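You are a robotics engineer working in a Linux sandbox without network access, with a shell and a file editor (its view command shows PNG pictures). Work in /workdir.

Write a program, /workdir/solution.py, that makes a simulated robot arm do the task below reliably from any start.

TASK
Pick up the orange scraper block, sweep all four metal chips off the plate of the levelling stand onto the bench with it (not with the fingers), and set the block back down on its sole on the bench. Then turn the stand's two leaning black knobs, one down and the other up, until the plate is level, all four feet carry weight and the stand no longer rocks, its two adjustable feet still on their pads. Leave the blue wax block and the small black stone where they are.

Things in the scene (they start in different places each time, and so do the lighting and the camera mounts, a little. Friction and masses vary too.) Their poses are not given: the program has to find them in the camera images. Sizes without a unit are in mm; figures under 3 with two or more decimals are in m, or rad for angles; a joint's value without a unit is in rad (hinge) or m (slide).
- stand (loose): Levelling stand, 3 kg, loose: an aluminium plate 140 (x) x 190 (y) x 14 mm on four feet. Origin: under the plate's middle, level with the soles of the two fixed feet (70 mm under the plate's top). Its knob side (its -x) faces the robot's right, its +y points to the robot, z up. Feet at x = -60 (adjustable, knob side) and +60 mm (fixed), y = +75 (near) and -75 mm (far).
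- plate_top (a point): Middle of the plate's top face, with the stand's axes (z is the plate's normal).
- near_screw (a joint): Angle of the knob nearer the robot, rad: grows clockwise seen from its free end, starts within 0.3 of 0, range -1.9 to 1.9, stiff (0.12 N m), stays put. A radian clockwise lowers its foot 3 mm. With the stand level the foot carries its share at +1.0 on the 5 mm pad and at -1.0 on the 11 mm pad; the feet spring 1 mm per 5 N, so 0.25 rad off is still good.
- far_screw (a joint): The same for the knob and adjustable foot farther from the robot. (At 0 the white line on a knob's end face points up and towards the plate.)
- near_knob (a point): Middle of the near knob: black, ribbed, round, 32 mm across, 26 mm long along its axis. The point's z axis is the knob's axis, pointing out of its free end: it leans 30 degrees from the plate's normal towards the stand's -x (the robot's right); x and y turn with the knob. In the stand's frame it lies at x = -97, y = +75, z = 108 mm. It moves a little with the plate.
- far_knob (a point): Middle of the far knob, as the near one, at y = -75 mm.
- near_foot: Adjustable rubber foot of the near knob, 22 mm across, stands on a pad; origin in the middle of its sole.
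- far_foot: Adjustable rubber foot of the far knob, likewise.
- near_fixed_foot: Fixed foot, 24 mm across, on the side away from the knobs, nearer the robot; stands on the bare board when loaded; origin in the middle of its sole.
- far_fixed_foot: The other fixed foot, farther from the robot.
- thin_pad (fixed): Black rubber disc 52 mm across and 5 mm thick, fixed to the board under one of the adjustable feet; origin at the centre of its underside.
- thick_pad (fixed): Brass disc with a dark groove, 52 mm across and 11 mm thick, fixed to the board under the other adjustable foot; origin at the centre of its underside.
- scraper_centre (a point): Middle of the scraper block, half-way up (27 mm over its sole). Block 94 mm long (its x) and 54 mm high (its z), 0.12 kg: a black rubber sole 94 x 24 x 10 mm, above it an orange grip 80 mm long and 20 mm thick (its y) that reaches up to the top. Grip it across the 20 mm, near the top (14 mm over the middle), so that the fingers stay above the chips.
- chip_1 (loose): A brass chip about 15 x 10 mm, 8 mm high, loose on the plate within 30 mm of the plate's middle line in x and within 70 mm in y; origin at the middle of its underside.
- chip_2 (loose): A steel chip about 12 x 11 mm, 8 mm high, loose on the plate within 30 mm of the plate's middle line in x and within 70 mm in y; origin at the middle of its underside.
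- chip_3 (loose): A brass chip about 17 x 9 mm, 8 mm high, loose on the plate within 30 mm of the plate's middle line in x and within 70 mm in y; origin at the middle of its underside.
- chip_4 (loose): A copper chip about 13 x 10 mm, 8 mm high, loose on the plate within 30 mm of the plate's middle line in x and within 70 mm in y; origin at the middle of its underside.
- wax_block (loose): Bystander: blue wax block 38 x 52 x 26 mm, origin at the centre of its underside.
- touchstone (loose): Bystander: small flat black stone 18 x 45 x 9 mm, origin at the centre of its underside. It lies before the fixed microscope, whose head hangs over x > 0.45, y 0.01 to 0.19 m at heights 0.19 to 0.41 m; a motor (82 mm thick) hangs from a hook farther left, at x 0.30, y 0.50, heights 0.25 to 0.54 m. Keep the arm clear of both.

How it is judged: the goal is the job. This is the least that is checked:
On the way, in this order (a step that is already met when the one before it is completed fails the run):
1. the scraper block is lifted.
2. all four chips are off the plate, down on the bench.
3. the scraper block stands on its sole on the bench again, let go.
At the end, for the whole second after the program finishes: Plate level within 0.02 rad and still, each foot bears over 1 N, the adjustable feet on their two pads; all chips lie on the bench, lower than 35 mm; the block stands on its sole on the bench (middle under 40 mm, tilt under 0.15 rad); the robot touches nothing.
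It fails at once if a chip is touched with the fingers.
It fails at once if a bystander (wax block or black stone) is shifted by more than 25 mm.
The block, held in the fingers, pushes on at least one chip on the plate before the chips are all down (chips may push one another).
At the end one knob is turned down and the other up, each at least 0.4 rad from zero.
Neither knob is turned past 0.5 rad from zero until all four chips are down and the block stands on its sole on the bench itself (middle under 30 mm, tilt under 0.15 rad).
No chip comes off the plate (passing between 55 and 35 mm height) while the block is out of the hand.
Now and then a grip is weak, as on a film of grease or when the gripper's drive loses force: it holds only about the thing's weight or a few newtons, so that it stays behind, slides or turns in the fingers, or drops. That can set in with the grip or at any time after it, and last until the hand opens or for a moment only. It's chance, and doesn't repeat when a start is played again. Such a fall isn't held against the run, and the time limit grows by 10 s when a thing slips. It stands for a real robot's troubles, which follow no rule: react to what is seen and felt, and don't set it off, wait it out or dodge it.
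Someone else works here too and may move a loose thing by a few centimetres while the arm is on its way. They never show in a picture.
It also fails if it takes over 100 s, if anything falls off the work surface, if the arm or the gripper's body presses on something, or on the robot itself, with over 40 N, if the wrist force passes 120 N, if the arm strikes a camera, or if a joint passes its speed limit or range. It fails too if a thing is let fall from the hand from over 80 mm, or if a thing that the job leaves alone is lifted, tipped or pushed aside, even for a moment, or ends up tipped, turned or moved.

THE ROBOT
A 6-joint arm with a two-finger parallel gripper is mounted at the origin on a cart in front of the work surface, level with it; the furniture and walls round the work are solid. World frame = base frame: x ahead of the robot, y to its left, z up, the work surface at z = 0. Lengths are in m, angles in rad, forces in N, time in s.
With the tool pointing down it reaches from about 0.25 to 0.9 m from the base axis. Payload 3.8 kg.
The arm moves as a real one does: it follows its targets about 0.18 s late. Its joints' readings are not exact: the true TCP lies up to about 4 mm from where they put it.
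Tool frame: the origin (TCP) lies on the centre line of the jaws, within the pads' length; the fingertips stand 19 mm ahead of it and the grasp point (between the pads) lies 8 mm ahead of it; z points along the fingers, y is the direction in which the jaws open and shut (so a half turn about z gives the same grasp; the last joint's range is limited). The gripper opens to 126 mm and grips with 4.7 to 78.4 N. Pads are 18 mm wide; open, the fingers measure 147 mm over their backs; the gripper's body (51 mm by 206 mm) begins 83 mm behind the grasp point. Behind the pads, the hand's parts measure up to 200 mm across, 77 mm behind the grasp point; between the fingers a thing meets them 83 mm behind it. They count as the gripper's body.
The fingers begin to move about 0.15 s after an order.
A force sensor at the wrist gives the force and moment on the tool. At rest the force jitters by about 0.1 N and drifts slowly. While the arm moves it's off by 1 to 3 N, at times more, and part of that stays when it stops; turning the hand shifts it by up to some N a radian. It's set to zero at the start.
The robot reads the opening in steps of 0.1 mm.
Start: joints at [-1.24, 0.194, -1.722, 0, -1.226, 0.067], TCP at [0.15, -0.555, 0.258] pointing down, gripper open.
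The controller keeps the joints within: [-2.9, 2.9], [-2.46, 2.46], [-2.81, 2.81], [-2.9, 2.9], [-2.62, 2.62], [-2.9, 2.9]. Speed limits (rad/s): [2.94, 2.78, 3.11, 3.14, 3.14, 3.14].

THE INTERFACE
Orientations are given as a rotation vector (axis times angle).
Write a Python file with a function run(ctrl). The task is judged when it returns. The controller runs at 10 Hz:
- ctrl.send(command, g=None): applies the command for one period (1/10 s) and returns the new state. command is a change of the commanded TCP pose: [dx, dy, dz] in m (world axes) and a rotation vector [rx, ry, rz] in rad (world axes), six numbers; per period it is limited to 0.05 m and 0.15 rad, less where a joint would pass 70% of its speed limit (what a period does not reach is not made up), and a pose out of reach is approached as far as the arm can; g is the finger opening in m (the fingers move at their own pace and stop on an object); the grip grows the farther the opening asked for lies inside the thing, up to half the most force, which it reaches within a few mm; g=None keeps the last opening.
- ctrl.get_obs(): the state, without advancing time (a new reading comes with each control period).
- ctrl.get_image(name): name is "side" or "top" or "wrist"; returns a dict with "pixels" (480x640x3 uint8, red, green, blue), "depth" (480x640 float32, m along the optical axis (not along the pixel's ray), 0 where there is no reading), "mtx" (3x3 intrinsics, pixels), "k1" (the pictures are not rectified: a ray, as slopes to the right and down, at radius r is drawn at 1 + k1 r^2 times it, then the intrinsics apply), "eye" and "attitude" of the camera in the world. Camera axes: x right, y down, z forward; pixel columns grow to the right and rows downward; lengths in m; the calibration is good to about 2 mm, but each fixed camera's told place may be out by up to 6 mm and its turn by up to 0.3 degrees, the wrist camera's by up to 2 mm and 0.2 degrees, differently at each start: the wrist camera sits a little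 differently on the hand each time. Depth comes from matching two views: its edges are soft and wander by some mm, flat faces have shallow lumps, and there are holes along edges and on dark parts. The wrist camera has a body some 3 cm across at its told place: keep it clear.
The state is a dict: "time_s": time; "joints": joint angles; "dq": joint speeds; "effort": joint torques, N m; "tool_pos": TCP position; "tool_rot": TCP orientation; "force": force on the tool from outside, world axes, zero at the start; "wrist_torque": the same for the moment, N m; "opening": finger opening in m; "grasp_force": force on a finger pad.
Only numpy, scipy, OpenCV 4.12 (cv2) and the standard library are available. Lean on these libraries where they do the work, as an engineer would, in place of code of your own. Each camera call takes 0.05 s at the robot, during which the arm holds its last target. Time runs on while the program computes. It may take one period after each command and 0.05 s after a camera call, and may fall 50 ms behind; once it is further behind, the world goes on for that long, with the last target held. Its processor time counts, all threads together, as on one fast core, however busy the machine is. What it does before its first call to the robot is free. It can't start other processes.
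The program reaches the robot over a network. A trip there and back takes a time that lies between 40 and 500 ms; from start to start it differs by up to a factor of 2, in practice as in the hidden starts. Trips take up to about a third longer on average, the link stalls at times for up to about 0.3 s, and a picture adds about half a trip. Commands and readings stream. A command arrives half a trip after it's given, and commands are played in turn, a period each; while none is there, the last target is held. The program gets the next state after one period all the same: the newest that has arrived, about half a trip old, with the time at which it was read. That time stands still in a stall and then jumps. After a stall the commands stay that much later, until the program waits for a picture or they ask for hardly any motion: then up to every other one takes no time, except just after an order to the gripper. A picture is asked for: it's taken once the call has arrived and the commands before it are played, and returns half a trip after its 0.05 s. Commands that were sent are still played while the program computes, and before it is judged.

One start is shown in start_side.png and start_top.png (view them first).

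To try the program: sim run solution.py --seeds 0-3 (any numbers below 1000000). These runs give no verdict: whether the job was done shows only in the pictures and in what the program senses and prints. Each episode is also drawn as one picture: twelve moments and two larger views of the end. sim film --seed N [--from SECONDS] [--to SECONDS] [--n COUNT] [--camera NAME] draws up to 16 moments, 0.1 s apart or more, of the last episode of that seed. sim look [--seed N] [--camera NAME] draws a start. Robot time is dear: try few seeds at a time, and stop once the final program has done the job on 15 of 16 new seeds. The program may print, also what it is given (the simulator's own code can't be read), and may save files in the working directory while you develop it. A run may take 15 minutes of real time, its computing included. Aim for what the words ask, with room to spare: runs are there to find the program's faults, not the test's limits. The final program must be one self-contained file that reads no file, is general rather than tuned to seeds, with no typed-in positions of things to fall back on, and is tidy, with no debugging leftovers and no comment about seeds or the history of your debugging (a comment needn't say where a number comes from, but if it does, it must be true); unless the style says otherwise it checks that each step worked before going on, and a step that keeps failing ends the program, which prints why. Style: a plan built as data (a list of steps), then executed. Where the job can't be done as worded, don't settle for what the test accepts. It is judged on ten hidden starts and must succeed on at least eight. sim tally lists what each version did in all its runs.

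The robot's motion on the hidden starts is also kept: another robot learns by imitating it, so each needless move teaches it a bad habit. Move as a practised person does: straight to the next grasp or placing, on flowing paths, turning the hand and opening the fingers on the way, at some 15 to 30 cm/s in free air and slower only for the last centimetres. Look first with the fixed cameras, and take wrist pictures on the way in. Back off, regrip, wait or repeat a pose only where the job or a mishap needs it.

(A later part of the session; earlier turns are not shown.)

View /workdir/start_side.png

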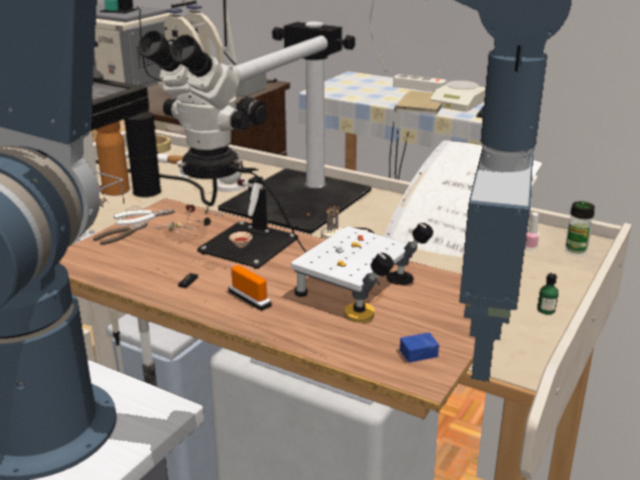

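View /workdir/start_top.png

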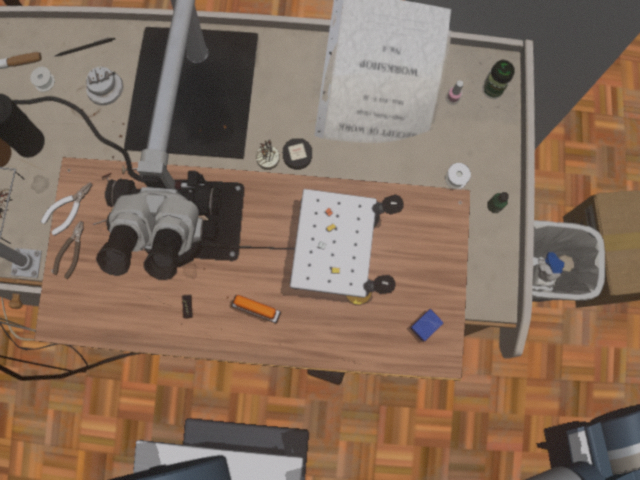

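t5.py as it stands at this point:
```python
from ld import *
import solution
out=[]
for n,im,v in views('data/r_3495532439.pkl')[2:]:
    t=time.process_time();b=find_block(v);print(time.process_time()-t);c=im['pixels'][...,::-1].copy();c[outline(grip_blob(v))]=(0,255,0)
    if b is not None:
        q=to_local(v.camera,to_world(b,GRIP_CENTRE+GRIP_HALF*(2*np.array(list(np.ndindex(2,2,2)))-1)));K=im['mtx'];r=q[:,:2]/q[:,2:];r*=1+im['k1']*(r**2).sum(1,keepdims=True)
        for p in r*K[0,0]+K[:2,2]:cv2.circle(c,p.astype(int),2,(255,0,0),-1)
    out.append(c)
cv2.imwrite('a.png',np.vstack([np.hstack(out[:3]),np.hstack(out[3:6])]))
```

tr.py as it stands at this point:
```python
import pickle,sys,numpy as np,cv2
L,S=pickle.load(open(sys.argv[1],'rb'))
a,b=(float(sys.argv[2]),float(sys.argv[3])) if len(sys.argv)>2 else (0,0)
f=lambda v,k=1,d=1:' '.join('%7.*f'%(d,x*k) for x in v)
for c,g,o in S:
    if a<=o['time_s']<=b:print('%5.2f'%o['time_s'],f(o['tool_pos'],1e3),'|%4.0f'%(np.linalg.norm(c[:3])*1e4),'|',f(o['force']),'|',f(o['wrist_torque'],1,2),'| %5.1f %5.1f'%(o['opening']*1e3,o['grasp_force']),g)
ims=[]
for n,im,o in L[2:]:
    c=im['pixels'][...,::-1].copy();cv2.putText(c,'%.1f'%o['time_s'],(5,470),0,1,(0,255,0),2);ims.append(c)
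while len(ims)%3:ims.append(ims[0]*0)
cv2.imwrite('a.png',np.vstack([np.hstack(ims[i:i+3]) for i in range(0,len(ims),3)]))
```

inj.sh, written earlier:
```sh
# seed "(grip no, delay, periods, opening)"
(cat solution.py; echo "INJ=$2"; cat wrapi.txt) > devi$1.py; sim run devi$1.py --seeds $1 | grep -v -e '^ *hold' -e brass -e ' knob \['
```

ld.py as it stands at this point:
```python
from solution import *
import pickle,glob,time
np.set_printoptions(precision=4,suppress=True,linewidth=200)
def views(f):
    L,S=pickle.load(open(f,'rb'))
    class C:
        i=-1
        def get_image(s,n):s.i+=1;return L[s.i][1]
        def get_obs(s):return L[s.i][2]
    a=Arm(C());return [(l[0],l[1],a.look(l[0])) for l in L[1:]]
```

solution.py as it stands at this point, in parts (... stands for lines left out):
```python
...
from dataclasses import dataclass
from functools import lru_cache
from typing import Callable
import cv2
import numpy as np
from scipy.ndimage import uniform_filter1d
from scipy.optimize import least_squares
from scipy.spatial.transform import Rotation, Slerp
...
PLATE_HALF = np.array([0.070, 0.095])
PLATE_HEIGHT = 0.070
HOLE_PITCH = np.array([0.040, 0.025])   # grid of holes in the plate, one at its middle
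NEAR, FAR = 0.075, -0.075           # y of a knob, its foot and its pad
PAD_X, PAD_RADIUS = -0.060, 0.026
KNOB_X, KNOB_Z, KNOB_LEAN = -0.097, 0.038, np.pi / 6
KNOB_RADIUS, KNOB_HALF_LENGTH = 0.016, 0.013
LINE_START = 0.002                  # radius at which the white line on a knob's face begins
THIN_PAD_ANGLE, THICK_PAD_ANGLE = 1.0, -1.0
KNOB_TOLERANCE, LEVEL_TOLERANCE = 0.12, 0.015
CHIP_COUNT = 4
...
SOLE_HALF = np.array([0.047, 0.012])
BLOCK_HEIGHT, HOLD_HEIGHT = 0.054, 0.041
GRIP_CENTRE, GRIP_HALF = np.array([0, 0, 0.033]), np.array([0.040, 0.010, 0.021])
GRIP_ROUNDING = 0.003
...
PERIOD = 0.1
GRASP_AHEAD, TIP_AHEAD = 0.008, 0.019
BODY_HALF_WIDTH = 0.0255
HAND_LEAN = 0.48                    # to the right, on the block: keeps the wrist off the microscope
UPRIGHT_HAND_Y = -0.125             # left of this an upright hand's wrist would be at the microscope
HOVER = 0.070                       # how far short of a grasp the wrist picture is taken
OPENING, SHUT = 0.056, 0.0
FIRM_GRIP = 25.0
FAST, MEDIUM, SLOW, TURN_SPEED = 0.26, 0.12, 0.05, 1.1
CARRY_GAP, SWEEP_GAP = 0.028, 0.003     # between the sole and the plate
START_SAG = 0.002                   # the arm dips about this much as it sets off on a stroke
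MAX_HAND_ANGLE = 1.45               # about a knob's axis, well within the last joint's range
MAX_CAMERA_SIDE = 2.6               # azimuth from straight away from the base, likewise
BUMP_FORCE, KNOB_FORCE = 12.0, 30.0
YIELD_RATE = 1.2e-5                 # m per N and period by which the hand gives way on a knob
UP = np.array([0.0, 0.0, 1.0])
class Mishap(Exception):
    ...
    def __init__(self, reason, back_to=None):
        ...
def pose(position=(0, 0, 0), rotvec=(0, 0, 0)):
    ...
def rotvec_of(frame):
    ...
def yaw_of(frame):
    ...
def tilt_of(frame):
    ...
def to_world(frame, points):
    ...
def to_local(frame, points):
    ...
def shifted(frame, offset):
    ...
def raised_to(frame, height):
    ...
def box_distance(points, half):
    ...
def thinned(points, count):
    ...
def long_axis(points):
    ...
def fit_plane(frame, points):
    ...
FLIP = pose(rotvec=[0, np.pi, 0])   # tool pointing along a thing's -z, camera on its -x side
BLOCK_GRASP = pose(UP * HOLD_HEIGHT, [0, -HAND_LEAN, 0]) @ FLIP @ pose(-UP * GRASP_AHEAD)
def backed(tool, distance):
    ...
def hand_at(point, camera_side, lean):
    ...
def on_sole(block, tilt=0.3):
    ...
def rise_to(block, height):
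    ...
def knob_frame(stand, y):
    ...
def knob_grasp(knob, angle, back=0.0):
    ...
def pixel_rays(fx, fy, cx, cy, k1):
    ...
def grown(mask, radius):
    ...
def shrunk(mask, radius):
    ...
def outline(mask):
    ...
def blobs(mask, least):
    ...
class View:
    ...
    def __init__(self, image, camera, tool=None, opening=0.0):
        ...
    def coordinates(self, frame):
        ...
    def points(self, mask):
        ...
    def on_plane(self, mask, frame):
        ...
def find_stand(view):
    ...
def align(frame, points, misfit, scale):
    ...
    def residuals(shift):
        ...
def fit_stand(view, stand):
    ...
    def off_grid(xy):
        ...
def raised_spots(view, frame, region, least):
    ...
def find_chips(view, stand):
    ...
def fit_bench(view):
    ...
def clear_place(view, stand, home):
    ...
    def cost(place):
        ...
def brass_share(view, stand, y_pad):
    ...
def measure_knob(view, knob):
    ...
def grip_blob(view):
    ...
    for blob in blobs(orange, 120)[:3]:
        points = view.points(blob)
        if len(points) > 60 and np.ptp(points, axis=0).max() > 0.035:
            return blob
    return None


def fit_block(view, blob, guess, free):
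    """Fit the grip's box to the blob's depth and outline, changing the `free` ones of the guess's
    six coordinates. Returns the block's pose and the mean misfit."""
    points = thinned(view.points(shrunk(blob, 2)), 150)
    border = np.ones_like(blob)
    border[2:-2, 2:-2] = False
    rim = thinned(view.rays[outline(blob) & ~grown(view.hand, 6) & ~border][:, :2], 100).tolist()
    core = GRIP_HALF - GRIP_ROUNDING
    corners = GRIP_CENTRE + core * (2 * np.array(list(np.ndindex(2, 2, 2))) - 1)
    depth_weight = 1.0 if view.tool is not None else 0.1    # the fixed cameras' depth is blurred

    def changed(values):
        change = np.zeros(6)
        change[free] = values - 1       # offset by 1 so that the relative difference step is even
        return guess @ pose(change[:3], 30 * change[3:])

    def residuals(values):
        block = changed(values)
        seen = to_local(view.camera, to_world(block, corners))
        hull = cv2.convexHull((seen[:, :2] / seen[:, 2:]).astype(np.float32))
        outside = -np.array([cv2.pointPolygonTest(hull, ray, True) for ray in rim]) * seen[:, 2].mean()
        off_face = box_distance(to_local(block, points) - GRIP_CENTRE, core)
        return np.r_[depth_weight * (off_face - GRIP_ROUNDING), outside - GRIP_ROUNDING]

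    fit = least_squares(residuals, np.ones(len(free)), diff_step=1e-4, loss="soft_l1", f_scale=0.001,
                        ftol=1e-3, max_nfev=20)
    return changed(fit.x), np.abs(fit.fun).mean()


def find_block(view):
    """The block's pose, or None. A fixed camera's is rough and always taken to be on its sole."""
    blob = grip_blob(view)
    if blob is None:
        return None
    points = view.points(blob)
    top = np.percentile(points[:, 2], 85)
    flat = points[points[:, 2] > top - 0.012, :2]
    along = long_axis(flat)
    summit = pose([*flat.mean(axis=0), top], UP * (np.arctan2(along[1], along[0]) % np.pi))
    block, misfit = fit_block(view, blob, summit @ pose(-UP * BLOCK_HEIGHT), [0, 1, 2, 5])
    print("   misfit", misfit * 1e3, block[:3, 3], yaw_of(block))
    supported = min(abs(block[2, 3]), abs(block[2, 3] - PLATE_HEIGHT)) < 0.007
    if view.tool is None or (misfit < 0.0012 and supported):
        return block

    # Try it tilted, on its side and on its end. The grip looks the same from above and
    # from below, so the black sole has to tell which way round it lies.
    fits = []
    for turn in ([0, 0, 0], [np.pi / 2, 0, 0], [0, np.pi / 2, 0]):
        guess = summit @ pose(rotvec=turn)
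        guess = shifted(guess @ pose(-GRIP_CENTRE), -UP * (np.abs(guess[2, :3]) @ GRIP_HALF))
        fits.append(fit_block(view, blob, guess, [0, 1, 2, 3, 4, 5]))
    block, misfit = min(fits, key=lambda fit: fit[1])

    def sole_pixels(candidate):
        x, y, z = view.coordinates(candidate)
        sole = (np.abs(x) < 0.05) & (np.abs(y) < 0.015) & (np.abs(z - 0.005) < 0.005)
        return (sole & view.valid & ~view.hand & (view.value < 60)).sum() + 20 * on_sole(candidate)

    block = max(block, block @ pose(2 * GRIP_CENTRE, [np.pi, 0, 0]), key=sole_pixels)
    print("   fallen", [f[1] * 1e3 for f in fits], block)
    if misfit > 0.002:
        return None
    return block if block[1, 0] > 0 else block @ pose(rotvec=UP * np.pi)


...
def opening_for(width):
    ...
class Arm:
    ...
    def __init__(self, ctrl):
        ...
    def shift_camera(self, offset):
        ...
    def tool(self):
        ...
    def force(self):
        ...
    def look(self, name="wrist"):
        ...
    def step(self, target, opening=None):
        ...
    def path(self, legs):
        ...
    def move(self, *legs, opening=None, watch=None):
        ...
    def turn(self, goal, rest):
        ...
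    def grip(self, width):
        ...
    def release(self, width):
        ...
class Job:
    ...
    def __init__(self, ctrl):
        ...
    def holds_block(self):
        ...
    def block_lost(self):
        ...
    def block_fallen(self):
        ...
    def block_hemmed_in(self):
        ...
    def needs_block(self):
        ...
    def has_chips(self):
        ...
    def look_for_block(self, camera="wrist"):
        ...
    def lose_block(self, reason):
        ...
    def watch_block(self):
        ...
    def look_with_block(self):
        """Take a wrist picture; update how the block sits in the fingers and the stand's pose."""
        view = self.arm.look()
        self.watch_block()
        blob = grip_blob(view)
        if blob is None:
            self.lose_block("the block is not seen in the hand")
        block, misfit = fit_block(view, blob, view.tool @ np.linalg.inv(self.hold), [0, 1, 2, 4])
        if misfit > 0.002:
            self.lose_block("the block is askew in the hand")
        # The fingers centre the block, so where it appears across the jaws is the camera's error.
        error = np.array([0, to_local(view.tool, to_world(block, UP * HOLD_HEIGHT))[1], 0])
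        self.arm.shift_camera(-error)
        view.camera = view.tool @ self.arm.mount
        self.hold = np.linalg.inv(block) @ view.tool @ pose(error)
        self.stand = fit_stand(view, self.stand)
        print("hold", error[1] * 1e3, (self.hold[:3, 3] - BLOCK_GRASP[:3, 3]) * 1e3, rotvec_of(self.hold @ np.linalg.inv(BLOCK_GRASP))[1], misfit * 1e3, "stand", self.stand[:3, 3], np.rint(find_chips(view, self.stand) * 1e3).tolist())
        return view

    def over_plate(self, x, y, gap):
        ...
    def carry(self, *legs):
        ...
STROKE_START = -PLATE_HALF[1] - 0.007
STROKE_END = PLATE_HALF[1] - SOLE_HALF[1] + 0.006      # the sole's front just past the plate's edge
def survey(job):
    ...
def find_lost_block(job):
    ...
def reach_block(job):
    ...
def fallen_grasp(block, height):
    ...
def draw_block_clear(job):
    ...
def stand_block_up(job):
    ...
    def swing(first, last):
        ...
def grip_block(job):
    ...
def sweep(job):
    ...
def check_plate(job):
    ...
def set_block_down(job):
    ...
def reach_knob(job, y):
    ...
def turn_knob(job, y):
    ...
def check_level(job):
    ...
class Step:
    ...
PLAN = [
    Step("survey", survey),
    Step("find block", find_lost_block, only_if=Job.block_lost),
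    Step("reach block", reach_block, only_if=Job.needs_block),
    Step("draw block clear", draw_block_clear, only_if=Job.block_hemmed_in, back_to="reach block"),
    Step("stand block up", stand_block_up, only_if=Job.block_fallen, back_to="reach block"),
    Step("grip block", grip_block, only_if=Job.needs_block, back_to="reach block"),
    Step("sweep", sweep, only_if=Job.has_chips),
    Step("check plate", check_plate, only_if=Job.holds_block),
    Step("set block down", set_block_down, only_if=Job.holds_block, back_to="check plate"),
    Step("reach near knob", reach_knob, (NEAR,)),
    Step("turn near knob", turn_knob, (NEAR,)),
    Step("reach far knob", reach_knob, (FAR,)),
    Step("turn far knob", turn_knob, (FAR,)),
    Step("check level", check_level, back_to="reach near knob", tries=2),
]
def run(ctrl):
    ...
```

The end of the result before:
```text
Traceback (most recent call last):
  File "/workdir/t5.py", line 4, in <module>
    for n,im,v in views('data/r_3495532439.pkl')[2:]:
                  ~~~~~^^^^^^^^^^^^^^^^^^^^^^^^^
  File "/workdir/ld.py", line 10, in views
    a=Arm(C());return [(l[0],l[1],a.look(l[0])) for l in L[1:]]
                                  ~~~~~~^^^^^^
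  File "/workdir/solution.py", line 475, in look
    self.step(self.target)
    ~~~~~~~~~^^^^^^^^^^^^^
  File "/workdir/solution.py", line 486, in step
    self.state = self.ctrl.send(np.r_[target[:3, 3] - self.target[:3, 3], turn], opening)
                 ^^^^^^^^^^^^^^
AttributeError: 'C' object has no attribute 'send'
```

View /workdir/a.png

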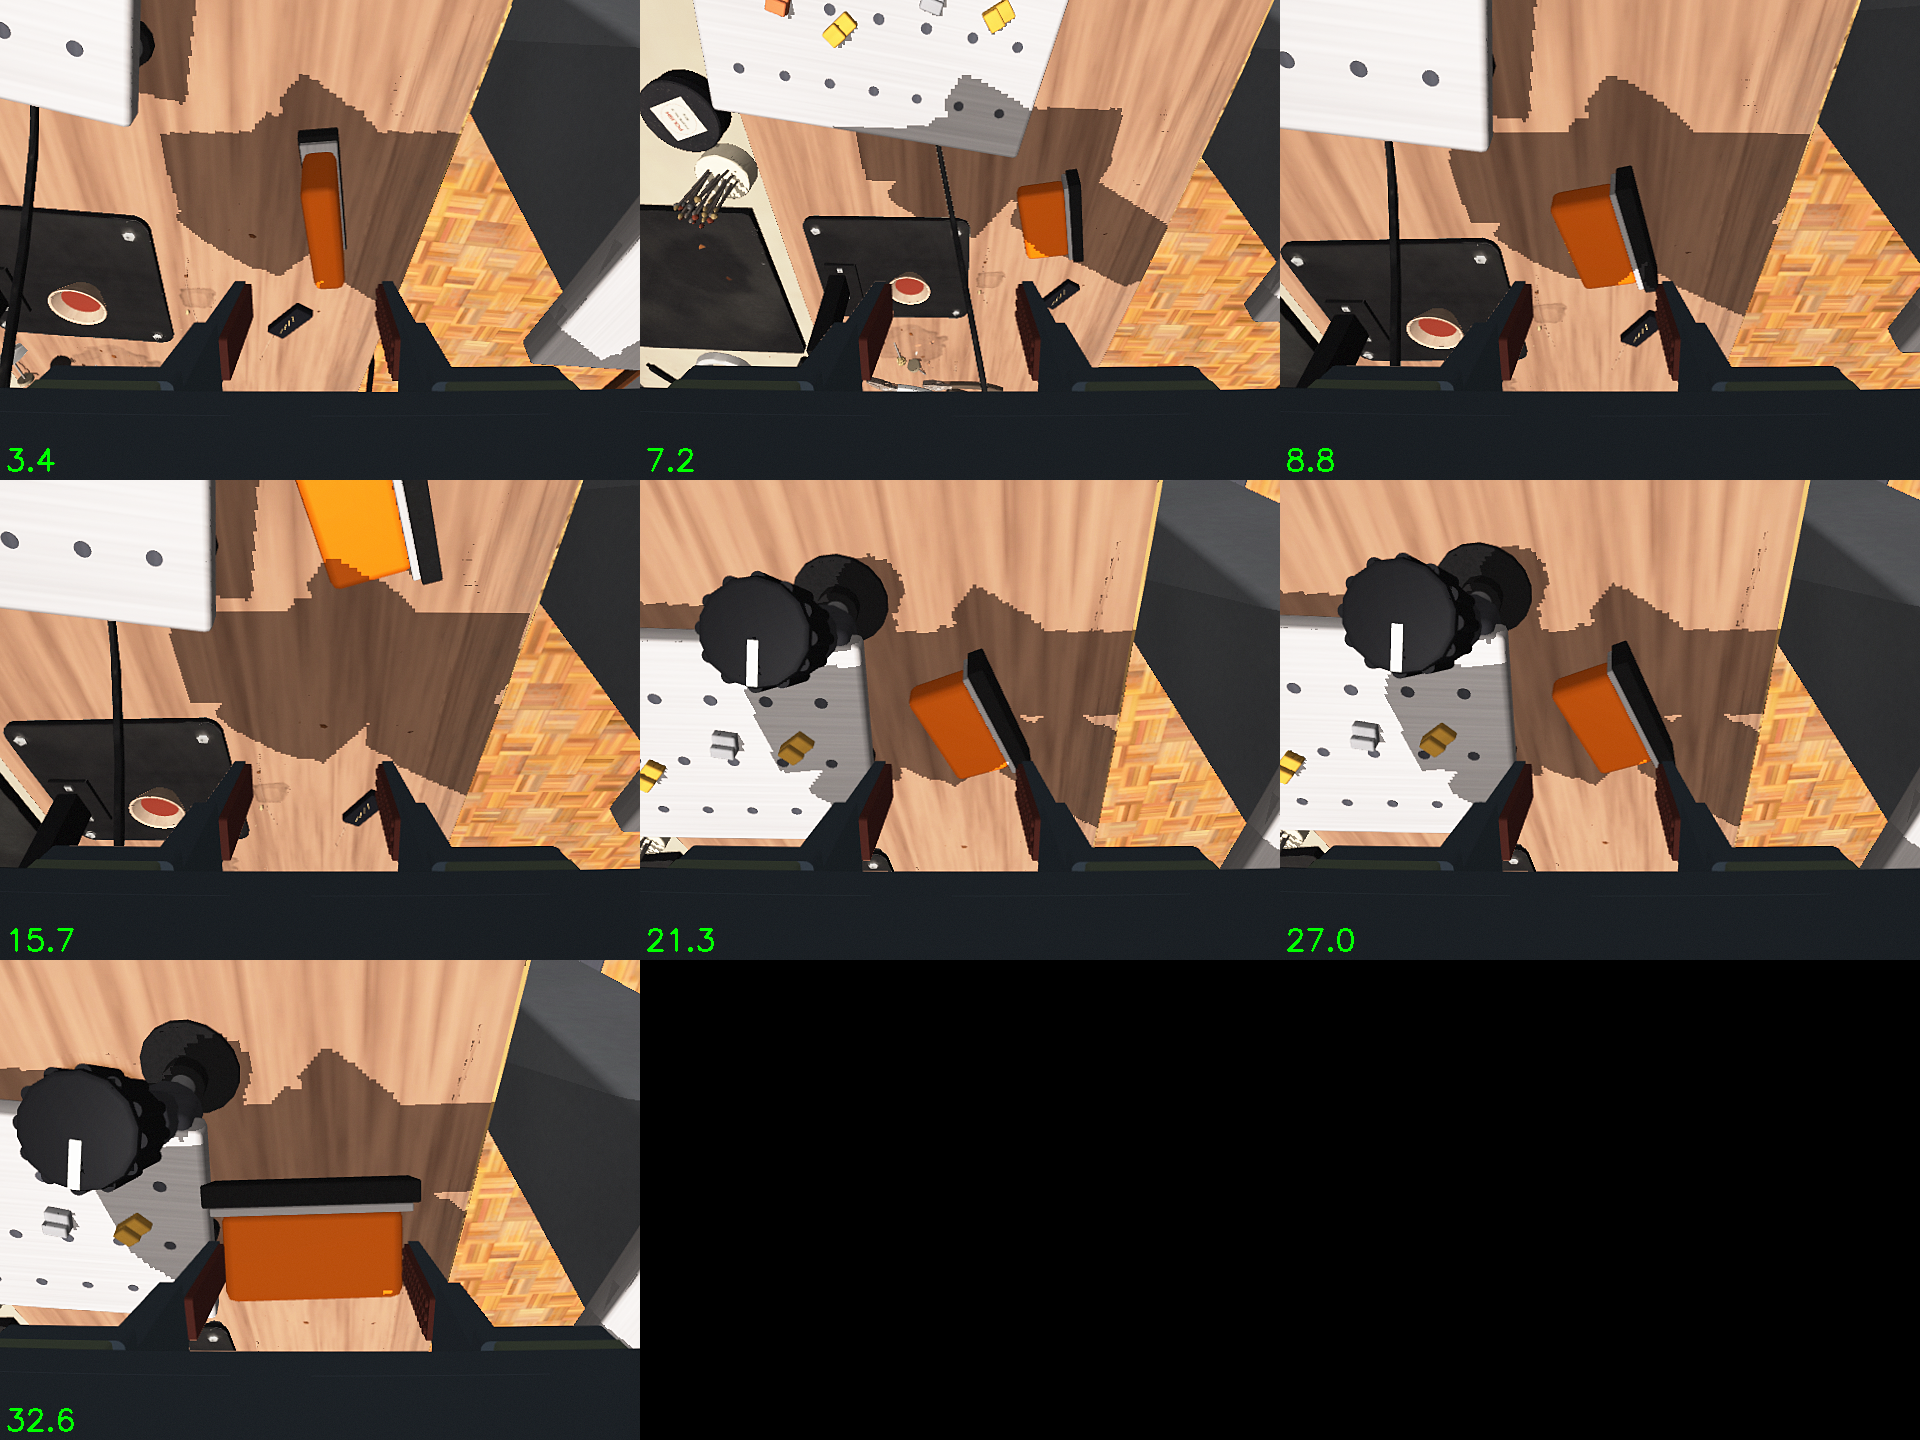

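```bash
cd /workdir; sed -i 's/        def get_obs(s):return L\[s.i\]\[2\]/&\n        def send(s,c,g=None):return L[s.i][2]/' ld.py; python - <<'E'
s=open('solution.py').read()
def rep(a,b):
    global s
    assert s.count(a)==1,a
    s=s.replace(a,b)
rep('''def fit_block(view, blob, guess, free):
    """Fit the grip's box to the blob's depth and outline, changing the `free` ones of the guess's
    six coordinates. Returns the block's pose and the mean misfit."""''','''def fit_block(view, blob, guess, free, hiding=False):
    """Fit the grip's box to the blob's depth and outline, changing the `free` ones of the guess's six
    coordinates. Outline next to the hand or to `hiding` is left out. Returns the pose and mean misfit."""''')
rep("~grown(view.hand, 6) & ~border","~grown(view.hand | hiding, 6) & ~border")
i=s.index("    block, misfit = min(fits");j=s.index("    if misfit > 0.002:\n        return None")
s=s[:i]+'''    block = min(fits, key=lambda fit: fit[1])[0]

    def sole(candidate):
        x, y, z = view.coordinates(candidate)
        return view.valid & ~view.orange & (np.abs(x) < 0.05) & (np.abs(y) < 0.015) & (np.abs(z - 0.007) < 0.007)

    block = max(block, block @ pose(2 * GRIP_CENTRE, [np.pi, 0, 0]),
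                key=lambda candidate: (sole(candidate) & (view.value < 45)).sum() + 20 * on_sole(candidate))
    block, misfit = fit_block(view, blob, block, [0, 1, 2, 3, 4, 5], sole(block))
    print("   fallen", misfit * 1e3, block[:3, 3], block[:3, 2])
'''+s[j:]
open('solution.py','w').write(s)
E
python t5.py && sh inj.sh 21 "(1,5,3,.028)"; sh inj.sh 24 "(1,12,3,.028)"
```

```text
   misfit 4.088274131216683 [ 0.4421 -0.0059 -0.0341] 1.600454527731364
   fallen 0.7816574014570175 [ 0.4079 -0.0128  0.011 ] [ 0.9658  0.2537 -0.0535]
0.15662300200000012
   misfit 3.151915421223772 [ 0.4412 -0.0049 -0.0341] 1.901060781126514
   fallen 0.5432886117410038 [ 0.4066 -0.0128  0.0111] [ 0.9664  0.2506 -0.0567]
0.12190930099999986
   misfit 3.901723730609974 [ 0.4291 -0.1406 -0.0343] 2.284932300075865
   fallen 0.3953703426358391 [ 0.3932 -0.1581  0.0113] [ 0.9448  0.3221 -0.0593]
0.16391331700000022
   misfit 3.026806511951844 [ 0.4278 -0.1442 -0.034 ] 1.9097938349435772
   fallen 0.5663677797904565 [ 0.3923 -0.1551  0.0113] [ 0.9481  0.312  -0.0611]
0.14310615300000018
   misfit 2.9361888230434094 [ 0.4277 -0.1441 -0.0339] 1.9547098181580875
   fallen 0.607623843600655 [ 0.3922 -0.1551  0.0113] [ 0.9475  0.3145 -0.0585]
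0.13424175200000033
   misfit 3.5671677344753414 [ 0.4218 -0.1848  0.0489] 3.1177372332011766
   fallen 0.42978575548833137 [ 0.4207 -0.2148  0.0647] [0.0113 0.817  0.5765]
0.18281277299999976
seed 21: ran (45.66 s, 0.55 s of it while the program computed)
  peaks (forces smoothed over 0.04 s; joint_speed as a share of its limit): {'wrist_N': 13.38, 'joint_speed': 0.57}
  printed:
       misfit 1.3838307456725762 [ 0.398  -0.0266  0.01  ] 1.7033911735218452
       misfit 0.6955698738343647 [ 0.3913 -0.0357 -0.0018] 1.7794332324029918
    5.8 s, sweep: the block slipped out of the fingers
       misfit 4.088274131216683 [ 0.4421 -0.0059 -0.0341] 1.600454527731364
       fallen 0.7816574014570175 [ 0.4079 -0.0128  0.011 ] [ 0.9658  0.2537 -0.0535]
       misfit 3.1943051574913084 [ 0.4424 -0.0048 -0.034 ] 1.9275144387568632
       fallen 0.5556208790510571 [ 0.4066 -0.0129  0.0108] [ 0.9664  0.2525 -0.0484]
       misfit 4.452311743727892 [ 0.4006 -0.1503 -0.034 ] 1.9613239823881445
       fallen 0.5950603453839423 [ 0.3665 -0.1574  0.0112] [ 0.9661  0.2512 -0.06  ]
       misfit 0.8598484350302381 [ 0.3898 -0.0356 -0.0019] 2.3476961975621577
    place [0. 0. 0.]
       misfit 0.5518653667854689 [ 0.3911 -0.0359 -0.0018] 1.4143925999928744
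    turned 0.9905086354843385
    turned -0.979384273647903
    The plate is level to 0.002 rad.
    Done.
    data/r_3682459639.pkl
seed 21 drawn, picture: /workdir/pics/film_31_21.png
1 run
seed 24: ran (29.52 s, 0.47 s of it while the program computed)
  peaks (forces smoothed over 0.04 s; joint_speed as a share of its limit): {'wrist_N': 13.56, 'joint_speed': 0.28}; upsets: ['scraper was moved 35 mm at 2.2 s']
  printed:
       misfit 3.2672217117487374 [ 0.4029 -0.0161 -0.0052] 1.2787249785473478
       misfit 0.6011636180921516 [ 0.3732 -0.0434 -0.0034] 1.3708822544993005
    6.5 s, sweep: the block slipped out of the fingers
       misfit 3.3778589096025113 [ 0.5971 -0.0176 -0.0057] 1.1291576289666645
       fallen 1.4024620379547048 [ 0.5583 -0.0019  0.0272] [ 0.9165 -0.3346 -0.2194]
       misfit 4.128954390748331 [ 0.591  -0.0148 -0.0205] 1.0712161571488081
       fallen 0.5595651993886079 [ 0.5578 -0.0021  0.0227] [ 0.9243 -0.3512 -0.1491]
    13.7 s, draw block clear: the hand bumped into something
       misfit 4.37072211057937 [ 0.5945 -0.0597  0.0641] 1.7523373869281564
       fallen 0.5784082995366556 [ 0.5606 -0.0611  0.1055] [ 0.992   0.0177 -0.125 ]
    18.1 s, draw block clear: the fingers missed
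       misfit 4.930904195265085 [ 0.5918 -0.0597 -0.0364] 1.5470447208901736
       fallen 0.5972548292042275 [ 0.5579 -0.0563  0.0089] [ 0.9969 -0.0473 -0.0631]
    23.5 s, draw block clear: the hand bumped into something
       misfit 4.236726704041002 [ 0.5975 -0.11    0.0479] 1.7638070113491782
       fallen 0.4950661728064928 [ 0.5647 -0.1081  0.0921] [ 0.9991  0.0021 -0.0415]
    28.1 s, draw block clear: the fingers missed
    Stopping: the step 'draw block clear' has failed 4 times.
    data/r_3746965994.pkl
seed 24 drawn, picture: /workdir/pics/film_32_24.png
1 run
```

View /workdir/pics/film_31_21.png

```bash
cd /workdir; python tr.py data/r_3746965994.pkl; python - <<'E'
from ld import *
V=views('data/r_3746965994.pkl');n,im,v=V[0];c=im['pixels'][...,::-1].copy();c[outline(grip_blob(v))]=(0,255,0)
a=cv2.imread('a.png');a[-480:,-640:]=cv2.resize(c[200:380,150:390],(640,480),interpolation=0);cv2.imwrite('a.png',a)
E
```

View /workdir/a.png

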